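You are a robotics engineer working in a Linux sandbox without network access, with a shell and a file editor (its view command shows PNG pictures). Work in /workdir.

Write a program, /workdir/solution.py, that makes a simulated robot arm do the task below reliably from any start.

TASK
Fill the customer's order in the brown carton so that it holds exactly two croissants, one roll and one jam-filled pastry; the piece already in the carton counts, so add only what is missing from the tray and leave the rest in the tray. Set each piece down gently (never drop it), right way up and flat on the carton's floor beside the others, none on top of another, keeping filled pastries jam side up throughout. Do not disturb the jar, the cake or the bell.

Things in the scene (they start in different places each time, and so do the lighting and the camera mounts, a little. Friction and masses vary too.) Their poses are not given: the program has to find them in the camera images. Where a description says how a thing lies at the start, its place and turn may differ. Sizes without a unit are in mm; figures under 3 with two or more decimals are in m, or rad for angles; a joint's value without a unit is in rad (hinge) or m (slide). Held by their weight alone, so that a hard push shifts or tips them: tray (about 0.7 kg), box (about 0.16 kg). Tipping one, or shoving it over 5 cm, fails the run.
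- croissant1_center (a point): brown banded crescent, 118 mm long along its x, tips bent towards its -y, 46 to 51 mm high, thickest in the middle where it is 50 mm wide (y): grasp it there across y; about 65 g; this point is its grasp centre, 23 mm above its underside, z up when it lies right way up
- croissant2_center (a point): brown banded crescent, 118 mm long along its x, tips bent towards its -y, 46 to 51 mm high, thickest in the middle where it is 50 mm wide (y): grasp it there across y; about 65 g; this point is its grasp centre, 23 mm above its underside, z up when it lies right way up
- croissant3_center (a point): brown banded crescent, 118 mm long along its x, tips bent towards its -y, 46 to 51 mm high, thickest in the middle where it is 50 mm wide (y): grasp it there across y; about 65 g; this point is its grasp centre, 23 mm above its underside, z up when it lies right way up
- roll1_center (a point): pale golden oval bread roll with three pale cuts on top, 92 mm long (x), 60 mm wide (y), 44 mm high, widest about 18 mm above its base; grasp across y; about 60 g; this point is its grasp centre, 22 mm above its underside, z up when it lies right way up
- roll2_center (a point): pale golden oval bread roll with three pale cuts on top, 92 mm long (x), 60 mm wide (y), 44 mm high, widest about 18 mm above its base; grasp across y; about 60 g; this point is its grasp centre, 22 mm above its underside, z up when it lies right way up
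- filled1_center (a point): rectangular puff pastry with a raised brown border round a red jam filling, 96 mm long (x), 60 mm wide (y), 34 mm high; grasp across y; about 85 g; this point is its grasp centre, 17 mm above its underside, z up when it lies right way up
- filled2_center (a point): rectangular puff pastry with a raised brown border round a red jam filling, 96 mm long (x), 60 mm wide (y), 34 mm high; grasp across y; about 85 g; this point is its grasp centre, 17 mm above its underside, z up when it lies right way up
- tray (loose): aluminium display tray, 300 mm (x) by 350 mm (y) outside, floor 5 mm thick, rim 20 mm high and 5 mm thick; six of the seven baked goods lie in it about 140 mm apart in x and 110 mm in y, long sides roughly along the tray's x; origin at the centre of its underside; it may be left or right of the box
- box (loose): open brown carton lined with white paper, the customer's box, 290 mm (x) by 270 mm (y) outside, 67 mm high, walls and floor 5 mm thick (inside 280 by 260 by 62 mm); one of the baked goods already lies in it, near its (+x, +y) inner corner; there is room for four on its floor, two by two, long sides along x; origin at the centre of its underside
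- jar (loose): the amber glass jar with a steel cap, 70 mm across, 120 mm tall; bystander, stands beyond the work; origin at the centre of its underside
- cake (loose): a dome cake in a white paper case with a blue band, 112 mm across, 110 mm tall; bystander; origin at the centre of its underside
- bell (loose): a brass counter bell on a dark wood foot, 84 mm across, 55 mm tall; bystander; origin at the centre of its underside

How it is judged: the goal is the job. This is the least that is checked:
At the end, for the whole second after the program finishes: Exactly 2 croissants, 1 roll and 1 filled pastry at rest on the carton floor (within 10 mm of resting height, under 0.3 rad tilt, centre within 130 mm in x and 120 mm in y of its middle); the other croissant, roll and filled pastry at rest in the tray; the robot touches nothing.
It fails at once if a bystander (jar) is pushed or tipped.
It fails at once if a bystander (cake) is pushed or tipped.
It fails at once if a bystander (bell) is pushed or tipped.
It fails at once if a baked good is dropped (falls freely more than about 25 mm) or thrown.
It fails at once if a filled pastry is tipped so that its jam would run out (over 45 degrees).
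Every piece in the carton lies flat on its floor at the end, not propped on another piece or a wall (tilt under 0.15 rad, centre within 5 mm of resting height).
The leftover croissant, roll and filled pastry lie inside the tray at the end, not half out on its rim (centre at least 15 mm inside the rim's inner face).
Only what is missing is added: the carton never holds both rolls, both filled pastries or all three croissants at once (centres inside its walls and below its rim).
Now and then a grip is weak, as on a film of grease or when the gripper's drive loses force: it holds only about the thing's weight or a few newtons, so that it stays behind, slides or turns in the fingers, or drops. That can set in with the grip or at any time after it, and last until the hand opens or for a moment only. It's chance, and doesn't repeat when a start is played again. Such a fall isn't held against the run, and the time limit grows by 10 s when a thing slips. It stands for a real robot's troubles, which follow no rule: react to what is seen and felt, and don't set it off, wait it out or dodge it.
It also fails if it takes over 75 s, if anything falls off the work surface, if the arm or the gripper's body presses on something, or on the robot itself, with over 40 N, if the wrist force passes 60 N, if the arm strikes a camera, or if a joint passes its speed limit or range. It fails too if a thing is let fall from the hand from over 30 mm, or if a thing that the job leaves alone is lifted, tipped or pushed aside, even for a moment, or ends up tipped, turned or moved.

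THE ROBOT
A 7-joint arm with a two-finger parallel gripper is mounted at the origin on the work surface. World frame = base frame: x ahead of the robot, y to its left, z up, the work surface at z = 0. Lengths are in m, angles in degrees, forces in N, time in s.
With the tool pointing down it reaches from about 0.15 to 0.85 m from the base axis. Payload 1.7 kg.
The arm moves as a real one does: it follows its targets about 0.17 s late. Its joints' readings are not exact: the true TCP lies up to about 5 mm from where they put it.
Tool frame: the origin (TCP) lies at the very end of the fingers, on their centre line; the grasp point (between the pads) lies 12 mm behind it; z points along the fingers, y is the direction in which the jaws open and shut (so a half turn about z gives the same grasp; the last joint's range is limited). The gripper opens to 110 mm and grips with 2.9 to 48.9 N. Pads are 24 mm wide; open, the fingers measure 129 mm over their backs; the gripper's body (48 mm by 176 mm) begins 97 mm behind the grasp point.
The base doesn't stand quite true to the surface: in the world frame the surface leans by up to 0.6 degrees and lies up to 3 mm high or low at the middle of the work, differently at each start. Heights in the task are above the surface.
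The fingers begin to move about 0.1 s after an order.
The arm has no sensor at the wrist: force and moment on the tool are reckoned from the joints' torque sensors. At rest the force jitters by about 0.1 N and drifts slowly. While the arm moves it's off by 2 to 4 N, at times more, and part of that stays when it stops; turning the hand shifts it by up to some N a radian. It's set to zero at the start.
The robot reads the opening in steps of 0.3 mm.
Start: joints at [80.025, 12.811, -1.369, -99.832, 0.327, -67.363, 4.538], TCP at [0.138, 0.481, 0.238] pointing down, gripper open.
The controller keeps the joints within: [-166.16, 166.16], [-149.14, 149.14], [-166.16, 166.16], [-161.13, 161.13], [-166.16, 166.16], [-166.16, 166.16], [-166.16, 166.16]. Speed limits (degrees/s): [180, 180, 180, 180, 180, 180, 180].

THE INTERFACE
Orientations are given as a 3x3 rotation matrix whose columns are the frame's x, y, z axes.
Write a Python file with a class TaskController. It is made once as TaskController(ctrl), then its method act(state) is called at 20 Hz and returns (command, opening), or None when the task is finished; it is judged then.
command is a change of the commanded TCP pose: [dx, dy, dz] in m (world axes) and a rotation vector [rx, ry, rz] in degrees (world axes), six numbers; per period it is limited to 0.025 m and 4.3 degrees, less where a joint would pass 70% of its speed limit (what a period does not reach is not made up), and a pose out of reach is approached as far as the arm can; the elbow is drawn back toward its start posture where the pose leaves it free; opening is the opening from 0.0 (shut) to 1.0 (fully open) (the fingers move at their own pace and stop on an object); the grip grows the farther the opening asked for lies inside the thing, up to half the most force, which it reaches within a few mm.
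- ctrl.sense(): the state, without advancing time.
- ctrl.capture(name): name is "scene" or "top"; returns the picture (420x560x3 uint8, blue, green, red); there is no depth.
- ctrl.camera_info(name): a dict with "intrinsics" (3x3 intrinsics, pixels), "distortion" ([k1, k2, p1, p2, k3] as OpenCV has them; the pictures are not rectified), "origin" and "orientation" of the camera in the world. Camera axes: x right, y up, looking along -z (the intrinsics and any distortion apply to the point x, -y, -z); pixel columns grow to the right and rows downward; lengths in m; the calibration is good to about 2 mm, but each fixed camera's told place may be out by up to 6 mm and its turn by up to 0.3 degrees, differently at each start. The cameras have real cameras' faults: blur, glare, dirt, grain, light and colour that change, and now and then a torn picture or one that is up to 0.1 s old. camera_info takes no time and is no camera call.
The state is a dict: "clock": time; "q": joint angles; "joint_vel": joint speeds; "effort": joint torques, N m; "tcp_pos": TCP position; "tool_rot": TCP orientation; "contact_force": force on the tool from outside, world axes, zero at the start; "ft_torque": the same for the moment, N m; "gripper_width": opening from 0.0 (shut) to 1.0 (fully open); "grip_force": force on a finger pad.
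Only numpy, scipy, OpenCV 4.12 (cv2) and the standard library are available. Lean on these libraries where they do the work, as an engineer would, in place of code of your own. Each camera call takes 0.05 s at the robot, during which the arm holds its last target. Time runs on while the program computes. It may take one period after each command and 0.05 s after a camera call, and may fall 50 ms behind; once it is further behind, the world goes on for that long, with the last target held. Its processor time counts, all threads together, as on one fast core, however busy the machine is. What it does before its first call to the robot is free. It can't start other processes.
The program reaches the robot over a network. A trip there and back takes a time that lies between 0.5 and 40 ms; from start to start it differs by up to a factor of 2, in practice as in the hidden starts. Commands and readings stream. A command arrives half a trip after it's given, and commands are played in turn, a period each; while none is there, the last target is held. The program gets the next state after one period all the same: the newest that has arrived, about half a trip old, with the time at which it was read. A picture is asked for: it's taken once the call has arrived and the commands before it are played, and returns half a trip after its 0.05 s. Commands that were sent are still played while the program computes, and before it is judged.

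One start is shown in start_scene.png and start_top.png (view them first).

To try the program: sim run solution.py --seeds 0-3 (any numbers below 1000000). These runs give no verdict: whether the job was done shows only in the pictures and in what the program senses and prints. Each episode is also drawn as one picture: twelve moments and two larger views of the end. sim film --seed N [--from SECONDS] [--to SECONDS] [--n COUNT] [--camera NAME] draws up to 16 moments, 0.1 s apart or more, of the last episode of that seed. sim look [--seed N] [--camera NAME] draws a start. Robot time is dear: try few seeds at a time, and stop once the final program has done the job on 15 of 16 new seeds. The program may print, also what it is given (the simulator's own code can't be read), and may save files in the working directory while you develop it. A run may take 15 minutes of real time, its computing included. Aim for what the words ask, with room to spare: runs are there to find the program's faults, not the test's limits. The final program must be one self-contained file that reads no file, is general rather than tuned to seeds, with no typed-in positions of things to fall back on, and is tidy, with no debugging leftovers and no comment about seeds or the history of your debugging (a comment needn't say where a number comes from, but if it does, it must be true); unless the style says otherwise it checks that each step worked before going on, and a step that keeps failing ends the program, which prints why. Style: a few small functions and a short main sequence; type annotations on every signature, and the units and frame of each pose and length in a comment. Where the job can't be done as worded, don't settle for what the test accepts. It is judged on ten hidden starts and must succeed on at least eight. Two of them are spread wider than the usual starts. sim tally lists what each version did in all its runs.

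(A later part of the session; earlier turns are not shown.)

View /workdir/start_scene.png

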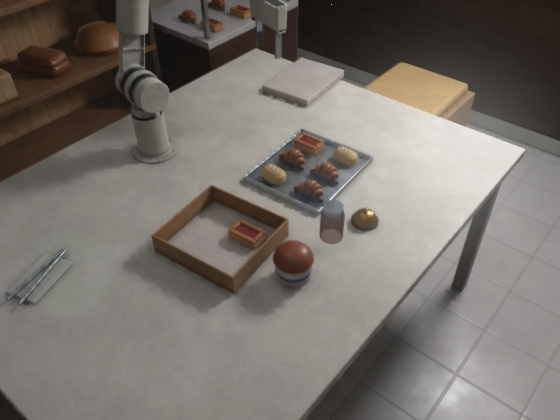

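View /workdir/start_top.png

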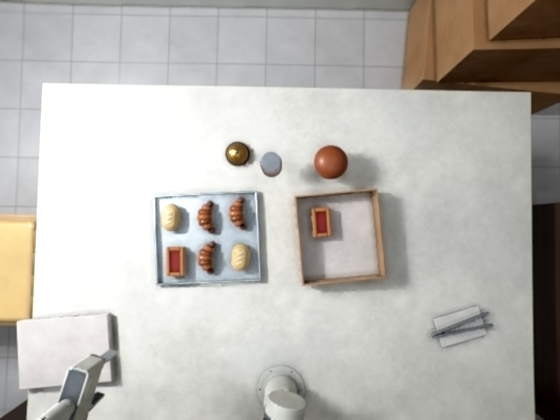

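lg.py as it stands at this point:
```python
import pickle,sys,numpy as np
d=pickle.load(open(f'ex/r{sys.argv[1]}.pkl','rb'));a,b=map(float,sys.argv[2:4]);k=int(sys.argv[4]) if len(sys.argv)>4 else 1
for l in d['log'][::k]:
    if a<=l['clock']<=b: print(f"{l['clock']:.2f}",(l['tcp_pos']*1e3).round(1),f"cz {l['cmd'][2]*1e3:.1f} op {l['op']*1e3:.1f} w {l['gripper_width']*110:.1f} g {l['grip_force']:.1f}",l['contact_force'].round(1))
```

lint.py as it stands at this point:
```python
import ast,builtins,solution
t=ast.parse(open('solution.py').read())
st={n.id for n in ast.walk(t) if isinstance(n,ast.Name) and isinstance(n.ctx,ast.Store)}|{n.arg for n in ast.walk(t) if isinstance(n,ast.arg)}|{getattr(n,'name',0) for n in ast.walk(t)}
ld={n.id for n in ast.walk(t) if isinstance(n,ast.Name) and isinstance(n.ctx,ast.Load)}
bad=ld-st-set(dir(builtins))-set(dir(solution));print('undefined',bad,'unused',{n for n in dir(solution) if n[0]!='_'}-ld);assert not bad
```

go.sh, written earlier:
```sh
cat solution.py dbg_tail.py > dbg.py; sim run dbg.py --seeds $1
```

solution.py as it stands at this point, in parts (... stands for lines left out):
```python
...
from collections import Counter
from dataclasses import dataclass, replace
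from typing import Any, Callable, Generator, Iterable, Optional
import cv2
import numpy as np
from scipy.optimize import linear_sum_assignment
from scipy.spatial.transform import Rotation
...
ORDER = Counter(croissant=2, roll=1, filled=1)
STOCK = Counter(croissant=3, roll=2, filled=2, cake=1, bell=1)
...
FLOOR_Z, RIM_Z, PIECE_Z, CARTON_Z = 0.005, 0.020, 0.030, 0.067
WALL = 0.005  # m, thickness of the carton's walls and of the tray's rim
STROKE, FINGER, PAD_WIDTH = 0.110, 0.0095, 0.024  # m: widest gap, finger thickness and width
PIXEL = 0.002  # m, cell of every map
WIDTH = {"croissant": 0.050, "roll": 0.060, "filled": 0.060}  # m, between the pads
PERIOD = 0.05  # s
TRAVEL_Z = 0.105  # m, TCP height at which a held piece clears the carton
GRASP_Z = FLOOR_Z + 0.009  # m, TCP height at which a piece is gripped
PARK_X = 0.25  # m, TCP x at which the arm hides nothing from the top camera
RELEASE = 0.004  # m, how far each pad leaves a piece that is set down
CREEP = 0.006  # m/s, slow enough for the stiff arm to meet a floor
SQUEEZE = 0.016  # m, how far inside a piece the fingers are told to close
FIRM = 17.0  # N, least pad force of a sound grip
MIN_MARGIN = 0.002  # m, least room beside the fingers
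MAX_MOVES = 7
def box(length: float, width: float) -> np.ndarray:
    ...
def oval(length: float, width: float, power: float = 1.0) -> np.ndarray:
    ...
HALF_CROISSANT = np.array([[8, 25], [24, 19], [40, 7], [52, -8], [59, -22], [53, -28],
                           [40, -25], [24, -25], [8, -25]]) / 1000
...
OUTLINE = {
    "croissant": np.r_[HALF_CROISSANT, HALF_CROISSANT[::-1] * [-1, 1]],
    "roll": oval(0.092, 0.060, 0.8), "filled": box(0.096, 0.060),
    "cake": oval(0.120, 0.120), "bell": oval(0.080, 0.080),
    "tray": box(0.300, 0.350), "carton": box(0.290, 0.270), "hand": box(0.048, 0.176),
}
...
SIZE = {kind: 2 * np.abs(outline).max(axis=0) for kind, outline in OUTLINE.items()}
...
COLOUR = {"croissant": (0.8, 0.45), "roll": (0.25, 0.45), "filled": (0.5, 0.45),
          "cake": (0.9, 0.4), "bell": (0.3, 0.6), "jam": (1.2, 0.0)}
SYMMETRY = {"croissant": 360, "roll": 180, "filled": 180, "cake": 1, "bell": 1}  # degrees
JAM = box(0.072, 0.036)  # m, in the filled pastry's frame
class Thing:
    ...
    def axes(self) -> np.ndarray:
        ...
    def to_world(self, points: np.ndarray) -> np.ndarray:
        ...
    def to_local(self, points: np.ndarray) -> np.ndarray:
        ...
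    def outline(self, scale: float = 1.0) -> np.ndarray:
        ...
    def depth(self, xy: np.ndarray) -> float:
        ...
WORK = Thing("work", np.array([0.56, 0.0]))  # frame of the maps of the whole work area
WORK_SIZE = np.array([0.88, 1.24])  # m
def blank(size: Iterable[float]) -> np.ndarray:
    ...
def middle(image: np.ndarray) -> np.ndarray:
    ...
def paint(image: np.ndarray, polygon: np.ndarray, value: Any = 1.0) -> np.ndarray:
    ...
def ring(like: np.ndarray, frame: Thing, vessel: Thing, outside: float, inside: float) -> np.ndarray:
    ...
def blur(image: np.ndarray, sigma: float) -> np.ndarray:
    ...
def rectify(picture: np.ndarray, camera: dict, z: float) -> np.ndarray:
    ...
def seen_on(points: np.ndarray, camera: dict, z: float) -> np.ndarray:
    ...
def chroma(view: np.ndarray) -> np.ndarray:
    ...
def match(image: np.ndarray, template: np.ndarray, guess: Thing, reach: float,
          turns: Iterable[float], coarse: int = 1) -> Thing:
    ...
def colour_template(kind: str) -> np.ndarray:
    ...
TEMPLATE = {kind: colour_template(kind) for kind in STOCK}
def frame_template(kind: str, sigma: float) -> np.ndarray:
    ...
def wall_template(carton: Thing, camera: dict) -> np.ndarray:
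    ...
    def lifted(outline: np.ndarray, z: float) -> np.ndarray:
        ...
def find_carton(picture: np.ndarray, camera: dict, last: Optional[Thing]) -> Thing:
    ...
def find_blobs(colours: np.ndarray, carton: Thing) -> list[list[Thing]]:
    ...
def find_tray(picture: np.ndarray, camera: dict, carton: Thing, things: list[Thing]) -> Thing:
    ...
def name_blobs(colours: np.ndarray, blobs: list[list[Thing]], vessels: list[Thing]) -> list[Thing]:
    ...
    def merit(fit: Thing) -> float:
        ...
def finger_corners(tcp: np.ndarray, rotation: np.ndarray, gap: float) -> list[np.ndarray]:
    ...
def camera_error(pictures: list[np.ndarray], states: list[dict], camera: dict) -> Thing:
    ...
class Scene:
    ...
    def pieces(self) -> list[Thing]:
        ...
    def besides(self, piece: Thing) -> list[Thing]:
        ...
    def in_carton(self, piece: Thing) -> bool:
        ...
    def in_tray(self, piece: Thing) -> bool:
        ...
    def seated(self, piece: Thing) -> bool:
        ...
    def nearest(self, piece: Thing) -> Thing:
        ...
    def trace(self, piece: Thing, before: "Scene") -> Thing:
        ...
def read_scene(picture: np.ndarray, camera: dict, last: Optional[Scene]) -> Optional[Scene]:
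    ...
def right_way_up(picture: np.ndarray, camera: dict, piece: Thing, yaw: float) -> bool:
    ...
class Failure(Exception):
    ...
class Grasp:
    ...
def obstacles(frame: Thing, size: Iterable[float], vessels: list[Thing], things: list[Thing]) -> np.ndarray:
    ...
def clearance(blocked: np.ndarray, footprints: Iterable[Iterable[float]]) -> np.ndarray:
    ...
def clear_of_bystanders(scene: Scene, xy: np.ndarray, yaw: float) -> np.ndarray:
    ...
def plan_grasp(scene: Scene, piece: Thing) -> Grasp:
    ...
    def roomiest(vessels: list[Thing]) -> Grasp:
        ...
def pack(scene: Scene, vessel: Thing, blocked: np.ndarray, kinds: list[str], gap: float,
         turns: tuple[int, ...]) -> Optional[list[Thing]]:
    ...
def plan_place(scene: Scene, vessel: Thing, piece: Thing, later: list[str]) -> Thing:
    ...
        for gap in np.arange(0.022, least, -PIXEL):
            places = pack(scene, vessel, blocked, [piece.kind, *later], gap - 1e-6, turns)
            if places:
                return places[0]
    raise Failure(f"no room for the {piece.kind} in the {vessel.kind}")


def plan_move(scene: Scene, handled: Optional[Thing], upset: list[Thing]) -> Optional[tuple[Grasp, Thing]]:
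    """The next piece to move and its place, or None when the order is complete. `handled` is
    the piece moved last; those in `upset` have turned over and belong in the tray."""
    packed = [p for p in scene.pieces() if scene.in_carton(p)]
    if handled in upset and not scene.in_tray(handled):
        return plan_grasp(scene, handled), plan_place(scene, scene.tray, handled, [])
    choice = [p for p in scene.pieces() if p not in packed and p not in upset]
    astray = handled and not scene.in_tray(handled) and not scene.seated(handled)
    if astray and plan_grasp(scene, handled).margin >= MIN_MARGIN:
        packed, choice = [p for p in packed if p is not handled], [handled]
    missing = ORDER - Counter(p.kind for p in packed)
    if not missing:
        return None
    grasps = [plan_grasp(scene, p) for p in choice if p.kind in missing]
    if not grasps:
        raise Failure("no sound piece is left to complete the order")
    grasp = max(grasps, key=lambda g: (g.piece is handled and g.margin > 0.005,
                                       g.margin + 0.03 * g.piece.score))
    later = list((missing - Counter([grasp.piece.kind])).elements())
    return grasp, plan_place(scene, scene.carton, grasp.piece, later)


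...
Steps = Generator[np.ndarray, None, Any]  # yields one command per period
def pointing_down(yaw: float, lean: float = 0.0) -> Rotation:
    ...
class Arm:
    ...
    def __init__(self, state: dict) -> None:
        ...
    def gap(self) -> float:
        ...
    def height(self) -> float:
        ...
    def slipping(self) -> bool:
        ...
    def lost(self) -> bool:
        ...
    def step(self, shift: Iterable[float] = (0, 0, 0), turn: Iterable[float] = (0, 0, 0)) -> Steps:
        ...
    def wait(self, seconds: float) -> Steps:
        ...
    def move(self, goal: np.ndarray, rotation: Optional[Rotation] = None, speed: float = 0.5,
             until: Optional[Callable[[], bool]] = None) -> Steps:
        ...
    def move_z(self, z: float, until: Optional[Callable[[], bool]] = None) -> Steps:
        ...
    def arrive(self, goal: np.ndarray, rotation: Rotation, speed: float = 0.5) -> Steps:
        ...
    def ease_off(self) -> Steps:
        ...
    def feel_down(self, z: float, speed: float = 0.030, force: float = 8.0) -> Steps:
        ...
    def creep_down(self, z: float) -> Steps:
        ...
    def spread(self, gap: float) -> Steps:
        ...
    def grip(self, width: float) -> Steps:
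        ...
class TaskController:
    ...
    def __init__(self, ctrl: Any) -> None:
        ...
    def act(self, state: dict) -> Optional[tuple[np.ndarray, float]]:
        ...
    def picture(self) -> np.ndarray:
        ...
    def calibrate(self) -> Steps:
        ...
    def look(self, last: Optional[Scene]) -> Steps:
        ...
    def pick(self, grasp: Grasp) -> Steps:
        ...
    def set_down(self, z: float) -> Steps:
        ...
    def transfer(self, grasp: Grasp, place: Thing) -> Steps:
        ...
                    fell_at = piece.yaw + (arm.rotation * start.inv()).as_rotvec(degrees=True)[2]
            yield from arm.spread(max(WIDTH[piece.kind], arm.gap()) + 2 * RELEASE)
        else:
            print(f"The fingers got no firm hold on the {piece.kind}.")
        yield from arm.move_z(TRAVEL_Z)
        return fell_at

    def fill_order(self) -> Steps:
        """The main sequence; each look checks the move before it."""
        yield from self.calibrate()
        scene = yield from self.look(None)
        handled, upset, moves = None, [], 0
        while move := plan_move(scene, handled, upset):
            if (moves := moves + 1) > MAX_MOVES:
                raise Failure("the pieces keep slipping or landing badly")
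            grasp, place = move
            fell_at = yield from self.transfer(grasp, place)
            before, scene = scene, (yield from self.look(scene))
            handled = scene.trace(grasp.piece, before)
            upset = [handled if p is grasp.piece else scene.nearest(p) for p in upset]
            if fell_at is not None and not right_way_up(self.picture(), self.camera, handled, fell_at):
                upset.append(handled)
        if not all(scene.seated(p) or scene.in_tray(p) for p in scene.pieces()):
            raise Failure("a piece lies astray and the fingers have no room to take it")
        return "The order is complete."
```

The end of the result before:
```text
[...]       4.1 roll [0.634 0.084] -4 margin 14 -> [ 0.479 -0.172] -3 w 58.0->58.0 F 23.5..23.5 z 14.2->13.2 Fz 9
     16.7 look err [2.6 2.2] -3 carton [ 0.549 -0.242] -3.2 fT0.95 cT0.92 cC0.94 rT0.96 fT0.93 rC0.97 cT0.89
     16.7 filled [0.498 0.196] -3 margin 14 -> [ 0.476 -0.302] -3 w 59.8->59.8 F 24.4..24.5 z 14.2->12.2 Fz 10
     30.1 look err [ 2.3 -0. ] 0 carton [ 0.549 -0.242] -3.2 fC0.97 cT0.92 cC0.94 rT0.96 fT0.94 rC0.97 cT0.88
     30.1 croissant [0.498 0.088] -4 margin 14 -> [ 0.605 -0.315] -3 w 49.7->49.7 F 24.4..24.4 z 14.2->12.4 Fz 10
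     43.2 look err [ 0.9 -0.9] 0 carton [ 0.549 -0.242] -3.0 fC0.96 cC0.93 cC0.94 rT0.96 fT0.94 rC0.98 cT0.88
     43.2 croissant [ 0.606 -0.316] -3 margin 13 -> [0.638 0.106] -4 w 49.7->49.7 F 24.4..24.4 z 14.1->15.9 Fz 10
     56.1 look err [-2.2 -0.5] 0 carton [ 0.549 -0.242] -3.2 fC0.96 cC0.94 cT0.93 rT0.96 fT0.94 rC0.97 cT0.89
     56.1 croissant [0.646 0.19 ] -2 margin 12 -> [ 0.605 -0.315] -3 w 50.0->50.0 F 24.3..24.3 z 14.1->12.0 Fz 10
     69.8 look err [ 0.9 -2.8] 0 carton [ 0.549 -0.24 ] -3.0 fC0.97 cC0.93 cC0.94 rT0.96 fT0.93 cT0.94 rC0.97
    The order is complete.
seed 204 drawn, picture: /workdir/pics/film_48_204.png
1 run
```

```bash
cd /workdir; python3 lg.py 52949 31 41 6; python3 - <<'E'
s=open('solution.py').read()
def sub(a,b,new):
    global s
    i=s.index(a);j=s.index(b,i) if b else len(s);s=s[:i]+new+s[j:]
sub('    def pick(','    def fill_order','''    def straddle(self, grasp: Grasp) -> Steps:
        """Bring the open fingers down on both sides of a piece; return whether they got there.
        Where room is short, they feel their way down past the pieces and the rim."""
        arm, piece = self.arm, grasp.piece
        if grasp.margin < MIN_MARGIN:
            raise Failure(f"there is no room for the fingers beside the {piece.kind}")
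        arm.opening = WIDTH[piece.kind] + 2 * grasp.slack
        yield from arm.arrive(np.r_[piece.xy, TRAVEL_Z], pointing_down(piece.yaw))
        roomy = grasp.margin >= 0.010
        yield from arm.move_z(GRASP_Z + 0.004 if roomy else 2 * PIECE_Z)
        if not roomy and (yield from arm.feel_down(RIM_Z + 0.012)):
            print(f"The fingers met something beside the {piece.kind}.")
            return False
        if (yield from arm.creep_down(GRASP_Z - 0.002)):
            yield from arm.move_z(arm.position[2] + 0.002)
        return True

    def lift(self, kind: str) -> Steps:
        """Grip and lift the piece between the fingers; return whether it is up and held firmly.
        If the grip gives way, the piece is put back and gripped afresh."""
        arm = self.arm
        z, opening = arm.position[2], arm.opening
        for _ in range(3):
            if (yield from arm.grip(WIDTH[kind])):
                yield from arm.move_z(TRAVEL_Z, until=arm.slipping)
                if not arm.slipping():
                    return True
                yield from self.set_down(z)
            print(f"The grip on the {kind} did not hold.")
            if arm.lost() or arm.gap() < WIDTH[kind] - 0.012:
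                break
            yield from arm.spread(opening)
            yield from arm.move_z(z)
        return False

    def set_down(self, z: float) -> Steps:
        """Lower the held piece until it rests, which is due with the TCP near height `z` (m,
        world). The early slowing allows for a piece that has slid down in the fingers."""
        yield from self.arm.move_z(min(self.arm.position[2], z + 0.026))
        yield from self.arm.feel_down(z + 0.008)
        yield from self.arm.creep_down(z - 0.010)

    def transfer(self, grasp: Grasp, place: Thing) -> Steps:
        """Move one piece and leave the empty hand above the work. Returns the yaw that the
        piece had in the hand if it fell from a height, else None."""
        arm, piece, fell_at = self.arm, grasp.piece, None
        if (yield from self.straddle(grasp)):
            z, start = arm.position[2], arm.rotation
            if (yield from self.lift(piece.kind)):
                yield from arm.arrive(np.r_[place.xy, TRAVEL_Z], pointing_down(place.yaw), speed=0.4)
                yield from self.set_down(z)
            if arm.lost() and arm.height() > z + 0.045:
                print(f"The {piece.kind} fell from the fingers.")
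                fell_at = piece.yaw + (arm.rotation * start.inv()).as_rotvec(degrees=True)[2]
            yield from arm.spread(max(WIDTH[piece.kind], arm.gap()) + 2 * RELEASE)
        yield from arm.move_z(TRAVEL_Z)
        return fell_at

''')
open('solution.py','w').write(s)
E
python3 lint.py; cat > inj_tail.py <<'E'

_D=TaskController
class TaskController(_D):
    k=0
    def act(s,st):
        if s.arm.held is not None and st['tcp_pos'][2]>.03 and s.k<2: s.k+=1; st=dict(st,grip_force=5.)
        return super().act(st)
E
cat solution.py dbg_tail.py inj_tail.py > inj.py; sim run inj.py --seeds 17
```

```text
31.26 [522.2 312.   18.2] cz 15.6 op 88.0 w 87.9 g 0.0 [ 0.4 -1.6  2.5]
31.56 [522.1 312.   16. ] cz 13.8 op 88.0 w 87.9 g 0.0 [ 0.4 -1.2  1.9]
31.86 [522.  311.9  13.9] cz 12.0 op 88.0 w 87.9 g 0.0 [ 1.5 -2.   1.2]
32.16 [521.9 311.8  13.9] cz 14.1 op 80.0 w 87.9 g 0.0 [ 0.9 -1.2  1. ]
32.46 [521.8 311.8  14.2] cz 14.1 op 68.0 w 76.9 g 0.0 [ 2.1 -0.9  1. ]
32.76 [521.8 311.8  14.5] cz 14.1 op 56.0 w 64.7 g 0.0 [ 2.2 -1.9  0.7]
33.06 [521.9 311.9  14.5] cz 14.1 op 42.0 w 58.3 g 23.0 [ 1.7 -1.5  0.3]
33.36 [521.9 311.9  14.6] cz 32.1 op 42.3 w 58.3 g 23.1 [ 1.5 -1.3 -0.8]
33.66 [521.3 311.3  41.4] cz 87.0 op 42.3 w 58.3 g 23.1 [ 1.6 -1.6 -1.7]
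33.96 [522.5 312.1  93.6] cz 105.0 op 42.3 w 58.3 g 23.1 [ 1.4 -1.2  0.1]
34.26 [521.1 304.6 105.1] cz 105.0 op 42.3 w 58.3 g 23.1 [ 2.2  0.5 -0.2]
34.56 [515.1 258.  105. ] cz 105.0 op 42.3 w 58.3 g 23.1 [ 1.4 -0.9 -0.8]
34.86 [505.  176.5 105.3] cz 105.0 op 42.3 w 58.3 g 23.1 [ 2.1  0.3 -0.4]
35.16 [492.   72.  105.5] cz 105.0 op 42.3 w 58.3 g 23.1 [ 1.3 -0.  -0. ]
35.46 [477.5 -43.4 105.5] cz 105.0 op 42.3 w 58.3 g 23.1 [ 2.7  0.3 -0.6]
35.76 [ 461.9 -158.9  105.9] cz 105.0 op 42.3 w 58.3 g 23.1 [ 1.7  1.4 -0.9]
36.06 [ 448.3 -261.2  105.8] cz 105.0 op 42.3 w 58.3 g 23.1 [2.4 0.6 0. ]
36.36 [ 437.9 -338.5  105.7] cz 105.0 op 42.3 w 58.3 g 23.1 [ 2.4  0.  -0. ]
36.66 [ 432.3 -378.8  105.5] cz 105.0 op 42.3 w 58.3 g 23.1 [ 1.6  1.2 -0.9]
36.96 [ 432.9 -382.9  104.6] cz 77.1 op 42.3 w 58.3 g 23.1 [1.6 1.6 1.2]
37.26 [ 433.2 -383.3   68.8] cz 40.5 op 42.3 w 58.3 g 23.1 [2.8 0.  0.7]
37.56 [ 432.9 -383.1   39.7] cz 31.5 op 42.3 w 58.3 g 23.1 [1.1 0.7 0.5]
37.86 [ 433.  -383.8   30.9] cz 22.5 op 42.3 w 58.3 g 23.1 [2.6 0.4 2.1]
38.16 [ 432.8 -383.4   22.1] cz 19.5 op 42.3 w 58.3 g 23.1 [ 1.5  0.5 -0.1]
38.46 [ 433.  -383.5   19.7] cz 17.7 op 42.3 w 58.3 g 23.1 [1.7 1.3 0.6]
38.76 [ 432.9 -383.5   17.8] cz 15.9 op 42.3 w 58.3 g 23.1 [1.9 0.6 1.5]
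39.06 [ 432.9 -383.4   16. ] cz 14.1 op 42.3 w 57.7 g 24.5 [2.  0.6 1.7]
39.36 [ 433.3 -383.5   14.6] cz 12.3 op 42.3 w 57.7 g 24.5 [2.1 1.3 4. ]
39.66 [ 433.4 -383.6   12.6] cz 10.5 op 42.3 w 57.7 g 24.5 [3.5 1.9 4.1]
39.96 [ 433.  -383.6   10.7] cz 8.7 op 42.3 w 57.7 g 24.5 [3.2 0.8 4.3]
40.26 [ 432.9 -383.6    8.8] cz 6.9 op 42.3 w 57.7 g 24.5 [ 2.8 -0.4  4. ]
40.56 [ 432.9 -383.6    7. ] cz 5.1 op 42.3 w 57.7 g 24.5 [ 3.2 -0.5  5. ]
40.86 [ 432.7 -383.3    5.5] cz 6.6 op 68.0 w 57.7 g 24.5 [ 3.  -1.1  0.6]
undefined set() unused {'TaskController'}
seed 17: ran (53.67 s, 2.42 s of it while the program computed)
  peaks (forces smoothed over 0.04 s; joint_speed as a share of its limit): {'wrist_N': 15.13, 'joint_speed': 0.45}
  printed:
    id 54973
      3.2 calib [-6.  8.  0.]
      4.0 look  carton [ 0.451 -0.286] 1.5 fT0.96 fC0.94 cT0.93 cT0.93 cT0.91 rT0.96 rT0.94
    The grip on the roll did not hold.
      4.0 roll [0.596 0.22 ] -6 margin 14 -> [ 0.369 -0.364] 2 w 57.7->57.7 F 5.0..24.4 z 14.1->9.4 Fz 11
     23.3 look err [5.4 2. ] 2 carton [ 0.451 -0.286] 1.5 fT0.96 fC0.94 cT0.93 cT0.93 cT0.91 rT0.93 rC0.79
     23.3 croissant [0.586 0.113] 351 margin 14 -> [ 0.489 -0.367] 2 w 49.7->49.7 F 24.3..24.3 z 14.2->10.3 Fz 9
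     37.2 look err [7.4 0.8] -3 carton [ 0.451 -0.286] 1.8 fT0.96 fC0.95 cT0.93 cT0.91 cC0.85 rT0.94 rC0.80
     37.2 croissant [0.44  0.113] 350 margin 13 -> [ 0.358 -0.265] 92 w 50.0->50.0 F 24.3..24.3 z 14.1->11.1 Fz 18
     51.5 look err [ 6.7 -2.3] 1 carton [ 0.451 -0.286] 1.5 fT0.96 fC0.95 cT0.91 rT0.94 cC0.85 cC0.88 rC0.82
    The order is complete.
seed 17 drawn, picture: /workdir/pics/film_49_17.png
1 run
```

```bash
cd /workdir; python3 lg.py 54973 46 49.6 2; python3 - <<'E'
import pickle,cv2,numpy as np,solution as V
d=pickle.load(open('/workdir/ex/r54973.pkl','rb'));T=[];sc=None
for p in d['looks'][2:]:
    p=p.astype('f4');sc=V.read_scene(p,d['cam'],sc);f=[t for t in sc.pieces() if t.kind=='filled' and sc.in_carton(t)][0];print(f.xy,f.yaw)
    o=V.rectify(p,d['cam'],.03);o=cv2.getRectSubPix(o,(170,170),tuple(V.WORK.to_local(sc.carton.xy)/.002+V.middle(o)))
    T.append(cv2.resize(o/np.median(o)*150,None,fx=2.8,fy=2.8,interpolation=cv2.INTER_CUBIC))
cv2.imwrite('/workdir/v0.png',np.hstack(T).clip(0,255).astype('u1'))
E
sim tally | tail -4
```

View /workdir/v0.png

```text
46.08 [ 358.3 -264.8   34.2] cz 26.2 op 34.0 w 50.0 g 24.3 [ 1.9 -3.1  2.5]
46.17 [ 358.2 -264.8   31. ] cz 23.2 op 34.0 w 50.0 g 24.3 [ 2.1 -3.3  1.5]
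46.27 [ 358.1 -264.8   27.9] cz 21.4 op 34.0 w 50.0 g 24.3 [ 2.1 -2.8  1.5]
46.38 [ 358.  -264.8   24.8] cz 20.8 op 34.0 w 50.0 g 24.3 [ 2.3 -2.2  0.9]
46.48 [ 357.8 -264.7   22.5] cz 20.2 op 34.0 w 50.0 g 24.3 [ 2.1 -1.7  2.5]
46.58 [ 357.9 -264.7   21.5] cz 19.6 op 34.0 w 50.0 g 24.3 [ 1.9 -2.8  1. ]
46.67 [ 357.9 -264.8   20.8] cz 19.0 op 34.0 w 50.0 g 24.3 [ 1.9 -3.1  1.2]
46.77 [ 357.9 -264.8   20.2] cz 18.4 op 34.0 w 50.0 g 24.3 [ 1.9 -2.8  1.9]
46.88 [ 357.9 -264.8   19.5] cz 17.8 op 34.0 w 50.0 g 24.3 [ 1.6 -2.2  2. ]
46.98 [ 357.9 -264.8   18.9] cz 17.2 op 34.0 w 50.0 g 24.3 [ 1.4 -3.4  2.2]
47.08 [ 357.9 -264.8   18.4] cz 16.6 op 34.0 w 50.0 g 24.3 [ 2.5 -3.1  2.3]
47.17 [ 357.9 -264.8   17.8] cz 16.0 op 34.0 w 50.0 g 24.3 [ 1.8 -3.   3. ]
47.27 [ 358.  -264.8   17.3] cz 15.4 op 34.0 w 50.0 g 24.3 [ 1.7 -3.1  1.9]
47.38 [ 358.  -264.8   16.7] cz 14.8 op 34.0 w 50.0 g 24.3 [ 2.5 -3.4  1.7]
47.48 [ 357.9 -264.8   16. ] cz 14.2 op 34.0 w 50.0 g 24.3 [ 2.1 -2.8  2.1]
47.58 [ 357.9 -264.8   15.4] cz 13.6 op 34.0 w 50.0 g 24.3 [ 2.6 -3.5  0.9]
47.67 [ 357.9 -264.8   14.8] cz 13.0 op 34.0 w 50.0 g 24.3 [ 3.  -3.3  1.1]
47.77 [ 357.9 -264.8   14.1] cz 12.4 op 34.0 w 50.0 g 24.3 [ 2.2 -3.7  0.7]
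47.88 [ 357.9 -264.8   13.5] cz 11.8 op 34.0 w 50.0 g 24.3 [ 1.6 -3.6  1.6]
47.98 [ 357.9 -264.8   12.9] cz 11.2 op 34.0 w 50.0 g 24.3 [ 1.9 -3.3  2.3]
48.08 [ 357.9 -264.8   12.3] cz 10.6 op 34.0 w 50.0 g 24.3 [ 2.5 -2.4  2. ]
48.17 [ 357.9 -264.8   11.7] cz 10.0 op 34.0 w 50.0 g 24.3 [ 2.3 -3.   2.1]
48.27 [ 357.9 -264.8   11.2] cz 9.4 op 34.0 w 50.0 g 24.3 [ 1.7 -2.9  3.7]
48.38 [ 358.  -264.9   11.1] cz 11.6 op 34.0 w 50.0 g 24.3 [ 0.1  0.4 16.6]
48.48 [ 358.1 -264.9   11.4] cz 11.6 op 58.0 w 50.0 g 24.3 [ 1.4 -2.5  1.6]
48.58 [ 358.  -264.9   11.7] cz 11.6 op 58.0 w 50.9 g 0.0 [ 1.5 -3.1  1.9]
48.67 [ 357.8 -264.7   11.4] cz 12.8 op 58.0 w 57.0 g 0.0 [ 2.2 -3.8  1.7]
48.77 [ 357.7 -264.7   11.5] cz 21.3 op 58.0 w 58.0 g 0.0 [ 1.8 -4.1  1.7]
48.88 [ 357.4 -264.5   12.9] cz 35.8 op 58.0 w 58.0 g 0.0 [ 0.8 -3.4  0.2]
48.98 [ 356.2 -263.7   18.9] cz 53.6 op 58.0 w 58.0 g 0.0 [ 1.2 -2.1 -1.2]
49.08 [ 357.  -263.8   31.3] cz 72.1 op 58.0 w 58.0 g 0.0 [ 2.3 -1.9 -0.6]
49.17 [ 357.6 -264.1   47.8] cz 88.6 op 58.0 w 58.0 g 0.0 [ 2.1 -2.8 -1. ]
49.27 [ 357.9 -264.3   65.7] cz 100.5 op 58.0 w 58.0 g 0.0 [ 1.6 -3.   0.3]
49.38 [ 358.2 -264.5   82.6] cz 105.0 op 58.0 w 58.0 g 0.0 [ 2.9 -3.  -0.1]
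49.48 [ 358.4 -264.7   95.8] cz 105.0 op 58.0 w 58.0 g 0.0 [ 2.  -3.4 -0.1]
49.58 [ 358.3 -265.   102.9] cz 105.0 op 58.0 w 58.0 g 0.0 [ 1.5 -1.6  0.1]
[ 0.456 -0.256] -1.5
[ 0.456 -0.256] -1.5
[ 0.456 -0.256] -1.5
[ 0.456 -0.256] -1.5
version 11, inj.py: 1 runs, on seeds 201; peak wrist force 10 N, highest fall 0 mm, largest shift of a thing to be left alone 0 mm
version 12, inj.py: 1 runs, on seeds 204; peak wrist force 9 N, highest fall 0 mm, largest shift of a thing to be left alone 0 mm
version 13, inj.py: 1 runs, on seeds 17; peak wrist force 15 N, highest fall 0 mm, largest shift of a thing to be left alone 0 mm
The program as it stands hasn't run.
```

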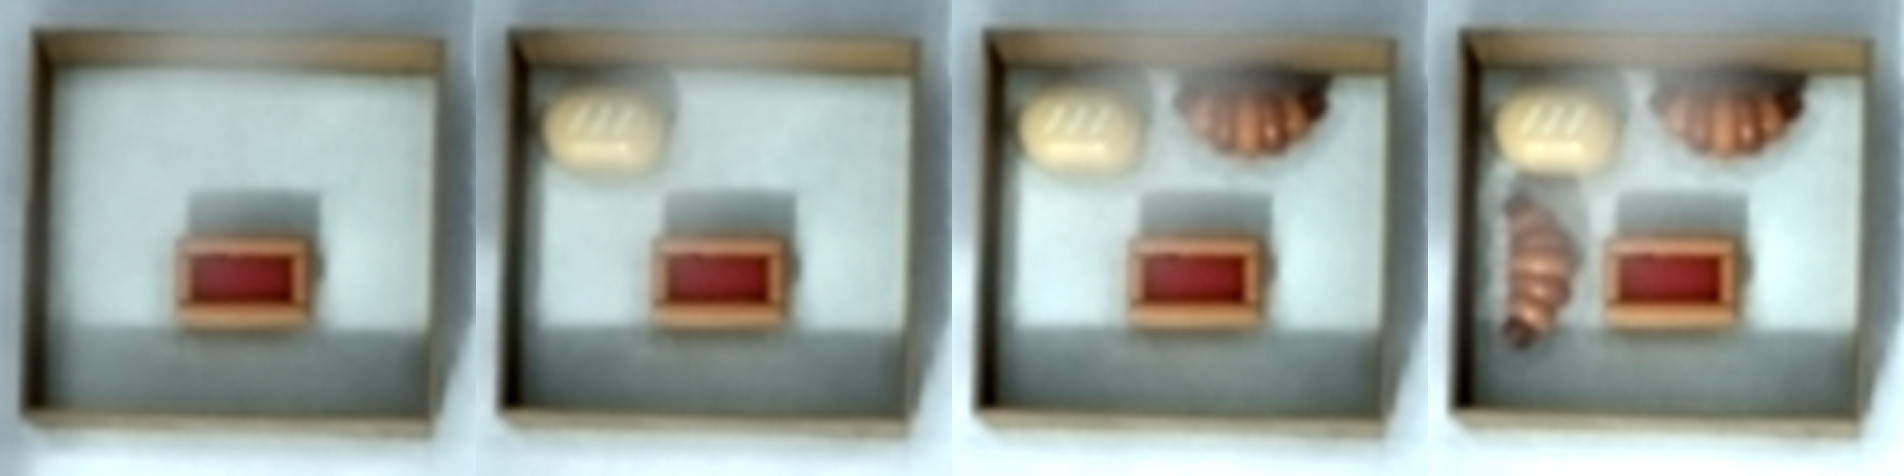

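```bash
cd /workdir; sed -n '/^class Scene/,/^def plan_grasp/p' solution.py; awk 'length>105{print FILENAME": "FNR": "length}' solution.py; wc -l solution.py; grep -n "def " solution.py | grep -v -- "->" 
```

```text
class Scene:
    """All that one look shows."""
    carton: Thing
    tray: Thing
    things: list[Thing]  # the baked goods, the cake and the bell

    def pieces(self) -> list[Thing]:
        """The baked goods."""
        return [thing for thing in self.things if thing.kind in ORDER]

    def besides(self, piece: Thing) -> list[Thing]:
        """All things but one."""
        return [thing for thing in self.things if thing is not piece]

    def in_carton(self, piece: Thing) -> bool:
        """Whether a piece's centre is over the carton."""
        return self.carton.depth(piece.xy) > 0

    def in_tray(self, piece: Thing) -> bool:
        """Whether a piece lies well inside the tray's rim."""
        return self.tray.depth(piece.xy) > 0.028 and min(map(self.tray.depth, piece.outline())) > 0

    def seated(self, piece: Thing) -> bool:
        """Whether a piece lies in the carton over neither a wall nor another piece."""
        overlap = max(a.depth(xy) for other in self.besides(piece)
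                      for a, b in ((piece, other), (other, piece)) for xy in b.outline())
        return overlap < 0.003 and min(map(self.carton.depth, piece.outline())) > WALL / 2

    def nearest(self, piece: Thing) -> Thing:
        """This look's sighting of a piece that has not moved since an earlier look."""
        return min((p for p in self.pieces() if p.kind == piece.kind),
                   key=lambda p: np.linalg.norm(p.xy - piece.xy))

    def trace(self, piece: Thing, before: "Scene") -> Thing:
        """This look's sighting of the one piece that was moved since the look `before`."""
        unmoved = [self.nearest(p) for p in before.pieces() if p is not piece]
        return next(p for p in self.pieces() if p.kind == piece.kind and p not in unmoved)


def read_scene(picture: np.ndarray, camera: dict, last: Optional[Scene]) -> Optional[Scene]:
    """The scene in a picture from the top camera, or None unless all of it is recognised.
    In the first look, one piece must lie in the carton and the others in the tray."""
    carton = find_carton(picture, camera, last and last.carton)
    colours = chroma(rectify(picture, camera, PIECE_Z))
    blobs = find_blobs(colours, carton)
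    clear = [blob[0] for blob in blobs if blob[0].score > 0.75]
    if carton.score < 0.4 or len(clear) < 6:
        return None
    tray = last.tray if last else find_tray(picture, camera, carton, clear)
    scene = Scene(carton, tray, name_blobs(colours, blobs, [carton, tray]))
    pieces = scene.pieces()
    as_told = sum(map(scene.in_carton, pieces)) == 1 and sum(tray.depth(p.xy) > 0 for p in pieces) == 6
    return scene if len(pieces) == 7 and (last or as_told) else None


def right_way_up(picture: np.ndarray, camera: dict, piece: Thing, yaw: float) -> bool:
    """Whether a piece that fell from the hand at `yaw` still faces up: a croissant curves the
    same way as before, a filled pastry shows its jam and a roll shows its cuts."""
    if piece.kind == "croissant":
        return np.cos(np.radians(piece.yaw - yaw)) > 0
    view = blur(rectify(picture, camera, 0.045), 0.0015)
    along = np.arange(-0.030, 0.031, PIXEL)  # m, on the piece's long axis
    cells = WORK.to_local(piece.to_world(np.c_[along, 0 * along])) / PIXEL + middle(view)
    cells = cells[None].astype("f4")
    if piece.kind == "filled":
        redness, yellowness = cv2.remap(chroma(view), cells, None, cv2.INTER_LINEAR)[0].mean(axis=0)
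        return yellowness < 0.4 * redness
    blue = np.log(cv2.remap(view, cells, None, cv2.INTER_LINEAR)[0, :, 0] + 10)
    return np.std(blue - np.polynomial.Polynomial.fit(along, blue, 4)(along)) > 0.02


# ---------------------------------------------------------------- planning

class Failure(Exception):
    """A step that cannot be done, with the reason."""


@dataclass(frozen=True)
class Grasp:
    """A way to take a piece across its y axis."""
    piece: Thing
    slack: float  # m, from each pad to the piece on the way down
    margin: float  # m, from the fingers to anything else on the way down


def obstacles(frame: Thing, size: Iterable[float], vessels: list[Thing], things: list[Thing]) -> np.ndarray:
    """Map, in `frame` and spanning `size` (m), of the vessels' walls and of the things."""
    blocked = blank(size)
    for vessel in vessels:
        blocked += ring(blocked, frame, vessel, 0.0, WALL)
    for thing in things:
        paint(blocked, frame.to_local(thing.outline()))
    return blocked


def clearance(blocked: np.ndarray, footprints: Iterable[Iterable[float]]) -> np.ndarray:
    """Map of the distance (m) to the nearest obstacle from rectangles (m) centred on each cell."""
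    room = cv2.distanceTransform((blocked == 0).astype("u1"), cv2.DIST_L2, 5) * PIXEL
    return np.min([cv2.erode(room, np.ones_like(blank(size), "u1"), borderValue=0)
                   for size in footprints], axis=0)


def clear_of_bystanders(scene: Scene, xy: np.ndarray, yaw: float) -> np.ndarray:
    """Whether the gripper's body, above `xy` (m, world), keeps on this side of the work's far edge."""
    edge = max(scene.carton.outline()[:, 0].max(), scene.tray.outline()[:, 0].max())
    return xy[..., 0] + Thing("hand", np.zeros(2), yaw).outline()[:, 0].max() < edge


def plan_grasp(scene: Scene, piece: Thing) -> Grasp:
solution.py: 382: 108
solution.py: 460: 107
734 solution.py
159:def match(image: np.ndarray, template: np.ndarray, guess: Thing, reach: float,
426:def pack(scene: Scene, vessel: Thing, blocked: np.ndarray, kinds: list[str], gap: float,
529:    def move(self, goal: np.ndarray, rotation: Optional[Rotation] = None, speed: float = 0.5,
```

```bash
cd /workdir; python3 - <<'E'
s=open('solution.py').read()
s=s.replace('vessels: list[Thing], things: list[Thing]) -> np.ndarray:','vessels: list[Thing],\n              things: list[Thing]) -> np.ndarray:')
s=s.replace('handled: Optional[Thing], upset: list[Thing]) ->','handled: Optional[Thing],\n              upset: list[Thing]) ->')
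open('solution.py','w').write(s)
E
python3 lint.py; cat > ends.py <<'E'
import cv2,numpy as np,sys,glob,os
T=[]
for s in range(int(sys.argv[1]),int(sys.argv[2])+1):
    t=cv2.imread(max(glob.glob(f'pics/film_*_{s}.png'),key=os.path.getmtime))[675:]
    t=cv2.resize(np.hstack([t[110:340,110:490],t[110:340,720:1080]]),None,fx=1.3,fy=1.3,interpolation=cv2.INTER_CUBIC);cv2.putText(t,str(s),(5,20),0,.7,(0,255,255),2);T.append(t)
cv2.imwrite('v0.png',np.vstack([np.hstack(T[i:i+2]) for i in range(0,len(T),2)]))
E
sim run solution.py --seeds 1000-1007 | grep -v drawn; python3 ends.py 1000 1007
```

View /workdir/v0.png

```text
undefined set() unused {'TaskController'}
seed 1000: ran (50.01 s, 2.33 s of it while the program computed)
  peaks (forces smoothed over 0.04 s; joint_speed as a share of its limit): {'wrist_N': 9.32, 'joint_speed': 0.47}
  printed:
    The grip on the croissant did not hold.
    The order is complete.
seed 1001: ran (46.74 s, 2.4 s of it while the program computed)
  peaks (forces smoothed over 0.04 s; joint_speed as a share of its limit): {'wrist_N': 8.1, 'joint_speed': 0.41}
  printed:
    The order is complete.
seed 1002: ran (46.03 s, 1.48 s of it while the program computed)
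  peaks (forces smoothed over 0.04 s; joint_speed as a share of its limit): {'wrist_N': 7.06, 'joint_speed': 0.46}
  printed:
    The order is complete.
seed 1003: ran (45.64 s, 2.39 s of it while the program computed)
  peaks (forces smoothed over 0.04 s; joint_speed as a share of its limit): {'wrist_N': 9.43, 'joint_speed': 0.42}
  printed:
    The order is complete.
seed 1004: ran (45.13 s, 1.51 s of it while the program computed)
  peaks (forces smoothed over 0.04 s; joint_speed as a share of its limit): {'wrist_N': 8.81, 'joint_speed': 0.39}
  printed:
    The order is complete.
seed 1005: ran (45.63 s, 2.17 s of it while the program computed)
  peaks (forces smoothed over 0.04 s; joint_speed as a share of its limit): {'wrist_N': 8.65, 'joint_speed': 0.42}
  printed:
    The order is complete.
seed 1006: ran (43.8 s, 2.14 s of it while the program computed)
  peaks (forces smoothed over 0.04 s; joint_speed as a share of its limit): {'wrist_N': 8.94, 'joint_speed': 0.37}
  printed:
    The order is complete.
seed 1007: ran (47.68 s, 1.52 s of it while the program computed)
  peaks (forces smoothed over 0.04 s; joint_speed as a share of its limit): {'wrist_N': 7.9, 'joint_speed': 0.47}
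  printed:
    The grip on the croissant did not hold.
    The grip on the croissant did not hold.
    The order is complete.
8 run
```

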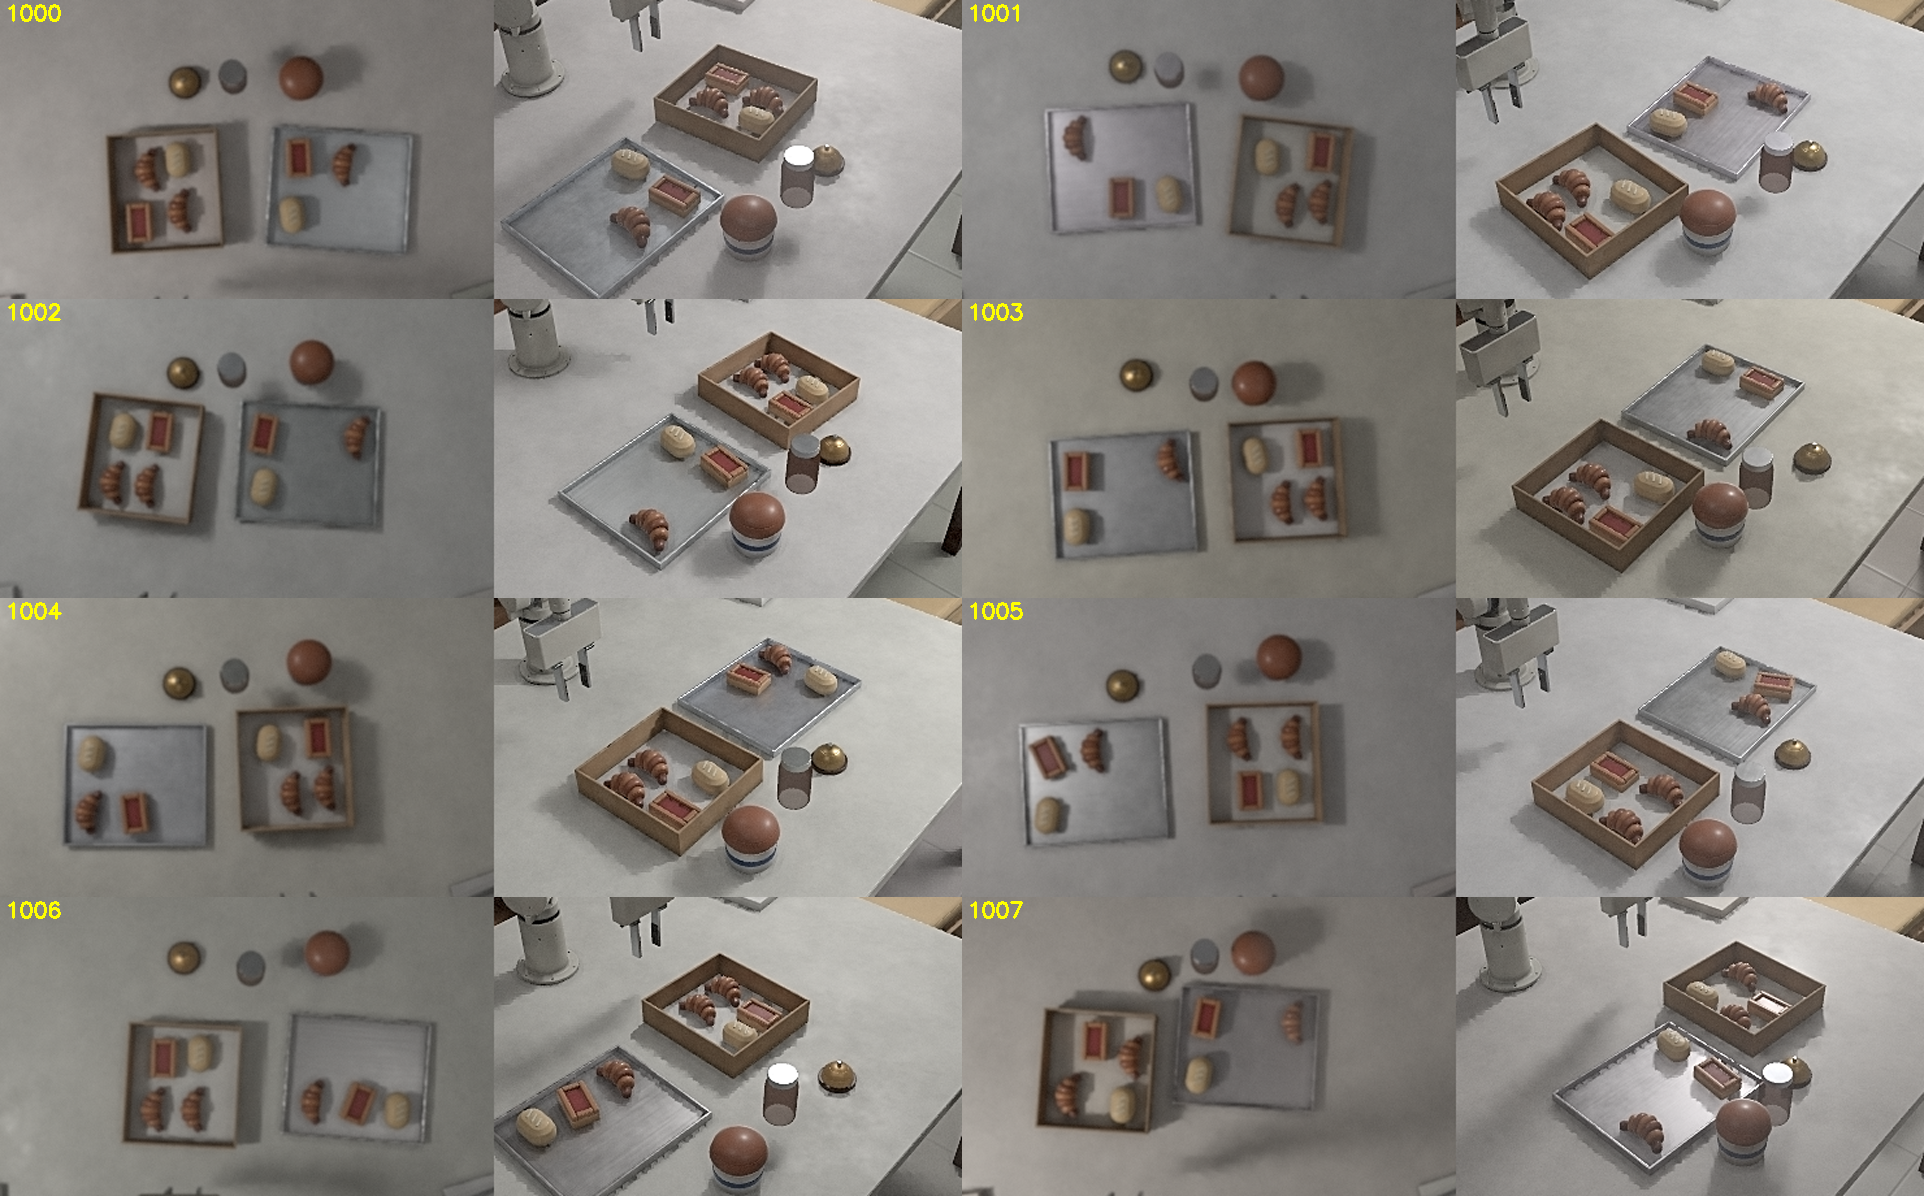

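```bash
cd /workdir; sim run solution.py --seeds 1008-1015 | grep -v drawn; python3 ends.py 1008 1015; sh go.sh 1007; sim tally | tail -3
```

View /workdir/v0.png

```text
seed 1008: ran (46.38 s, 2.41 s of it while the program computed)
  peaks (forces smoothed over 0.04 s; joint_speed as a share of its limit): {'wrist_N': 11.3, 'joint_speed': 0.48}
  printed:
    The grip on the croissant did not hold.
    The grip on the croissant did not hold.
    The order is complete.
seed 1009: ran (45.2 s, 1.52 s of it while the program computed)
  peaks (forces smoothed over 0.04 s; joint_speed as a share of its limit): {'wrist_N': 8.38, 'joint_speed': 0.38}
  printed:
    The order is complete.
seed 1010: ran (43.79 s, 1.97 s of it while the program computed)
  peaks (forces smoothed over 0.04 s; joint_speed as a share of its limit): {'wrist_N': 7.36, 'joint_speed': 0.49}
  printed:
    The order is complete.
seed 1011: ran (46.88 s, 2.23 s of it while the program computed)
  peaks (forces smoothed over 0.04 s; joint_speed as a share of its limit): {'wrist_N': 8.35, 'joint_speed': 0.43}
  printed:
    The grip on the roll did not hold.
    The order is complete.
seed 1012: ran (41.76 s, 1.56 s of it while the program computed)
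  peaks (forces smoothed over 0.04 s; joint_speed as a share of its limit): {'wrist_N': 10.44, 'joint_speed': 0.36}
  printed:
    The order is complete.
seed 1013: ran (44.75 s, 1.52 s of it while the program computed)
  peaks (forces smoothed over 0.04 s; joint_speed as a share of its limit): {'wrist_N': 9.15, 'joint_speed': 0.34}
  printed:
    The order is complete.
seed 1014: ran (45.96 s, 1.48 s of it while the program computed)
  peaks (forces smoothed over 0.04 s; joint_speed as a share of its limit): {'wrist_N': 11.64, 'joint_speed': 0.6}
  printed:
    The order is complete.
seed 1015: ran (44.0 s, 1.57 s of it while the program computed)
  peaks (forces smoothed over 0.04 s; joint_speed as a share of its limit): {'wrist_N': 8.62, 'joint_speed': 0.54}
  printed:
    The order is complete.
8 run
seed 1007: ran (45.13 s, 1.53 s of it while the program computed)
  peaks (forces smoothed over 0.04 s; joint_speed as a share of its limit): {'wrist_N': 9.32, 'joint_speed': 0.47}
  printed:
    id 53526
      3.2 calib [-2. -4.  0.]
      3.9 look  carton [0.539 0.283] -4.8 fT0.96 fC0.95 cT0.95 cT0.95 cT0.95 rT0.97 rT0.96
      3.9 roll [ 0.524 -0.07 ] 2 margin 14 -> [0.459 0.223] -5 w 58.3->58.3 F 23.3..23.4 z 13.8->12.3 Fz 10
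     16.2 look err [-7.6  2.3] -1 carton [0.539 0.283] -4.5 fT0.96 fC0.96 cT0.95 cT0.95 cT0.95 rT0.97 rC0.96
     16.2 croissant [ 0.506 -0.184] 0 margin 14 -> [0.483 0.362] -4 w 50.0->50.0 F 24.3..24.3 z 14.1->11.9 Fz 10
     29.9 look err [-6.7  1.9] 0 carton [0.541 0.283] -4.8 fT0.96 fC0.96 cT0.95 cT0.95 cC0.92 rT0.97 rC0.96
     29.9 croissant [ 0.654 -0.194] -2 margin 14 -> [0.576 0.208] -5 w 49.7->49.7 F 24.4..24.4 z 14.1->12.3 Fz 8
     43.2 look err [1.5 1. ] -7 carton [0.541 0.283] -4.8 fT0.96 fC0.96 cT0.95 cC0.92 cC0.87 rT0.97 rC0.96
    The order is complete.
seed 1007 drawn, picture: /workdir/pics/film_66_1007.png
1 run
version 13, inj.py: 1 runs, on seeds 17; peak wrist force 15 N, highest fall 0 mm, largest shift of a thing to be left alone 0 mm
version 14, solution.py as it stands: 16 runs, on seeds 1000-1015; peak wrist force 12 N, highest fall 0 mm, largest shift of a thing to be left alone 0 mm
version 15, dbg.py: 1 runs, on seeds 1007; peak wrist force 9 N, highest fall 0 mm, largest shift of a thing to be left alone 0 mm
```

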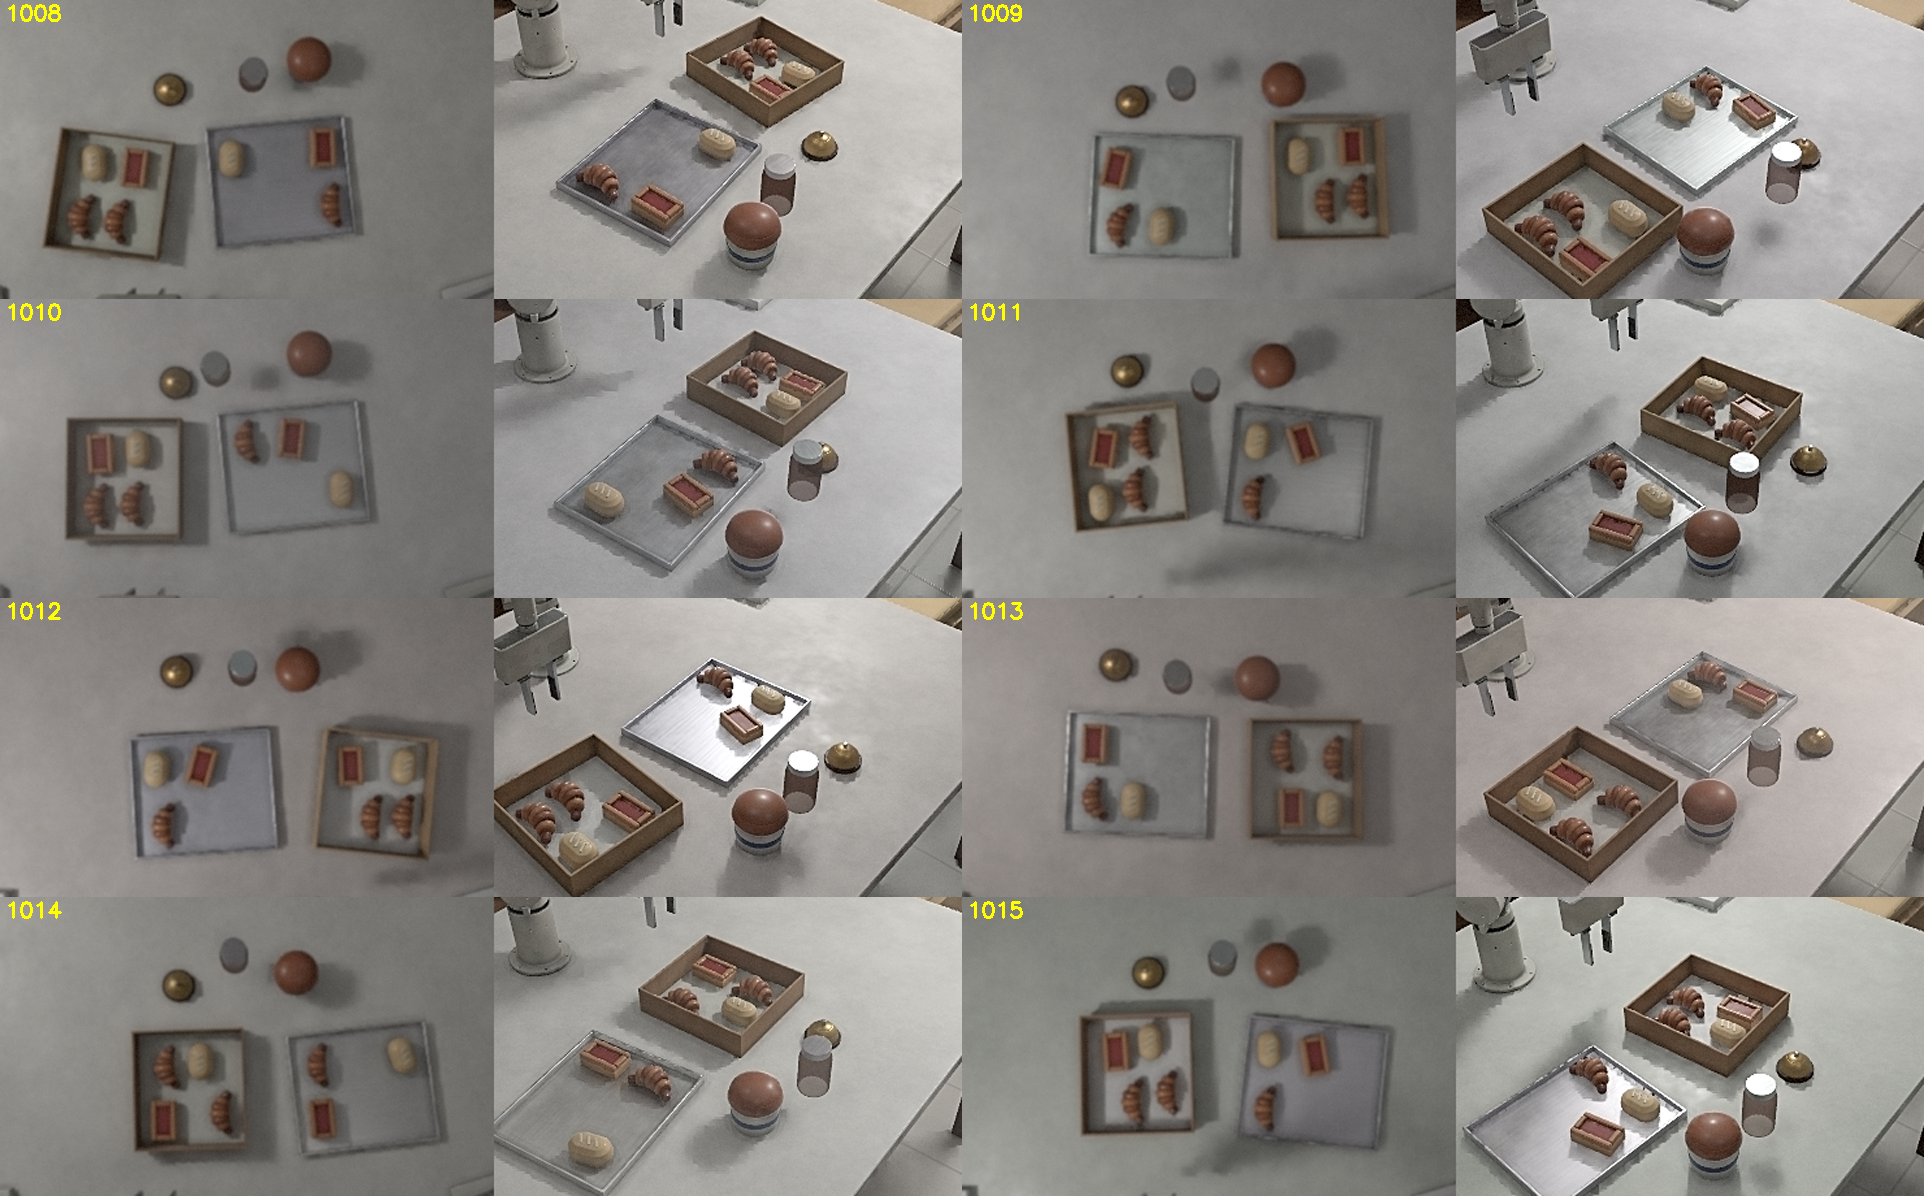

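```bash
cd /workdir; mkdir -p scratch; for f in *; do case $f in solution.py|start_*.png|pics|scratch) ;; *) mv "$f" scratch/;; esac; done; ls; sim tally | grep "as it stands"
```

```text
pics
scratch
solution.py
start_scene.png
start_top.png
version 14, solution.py as it stands: 16 runs, on seeds 1000-1015; peak wrist force 12 N, highest fall 0 mm, largest shift of a thing to be left alone 0 mm
```

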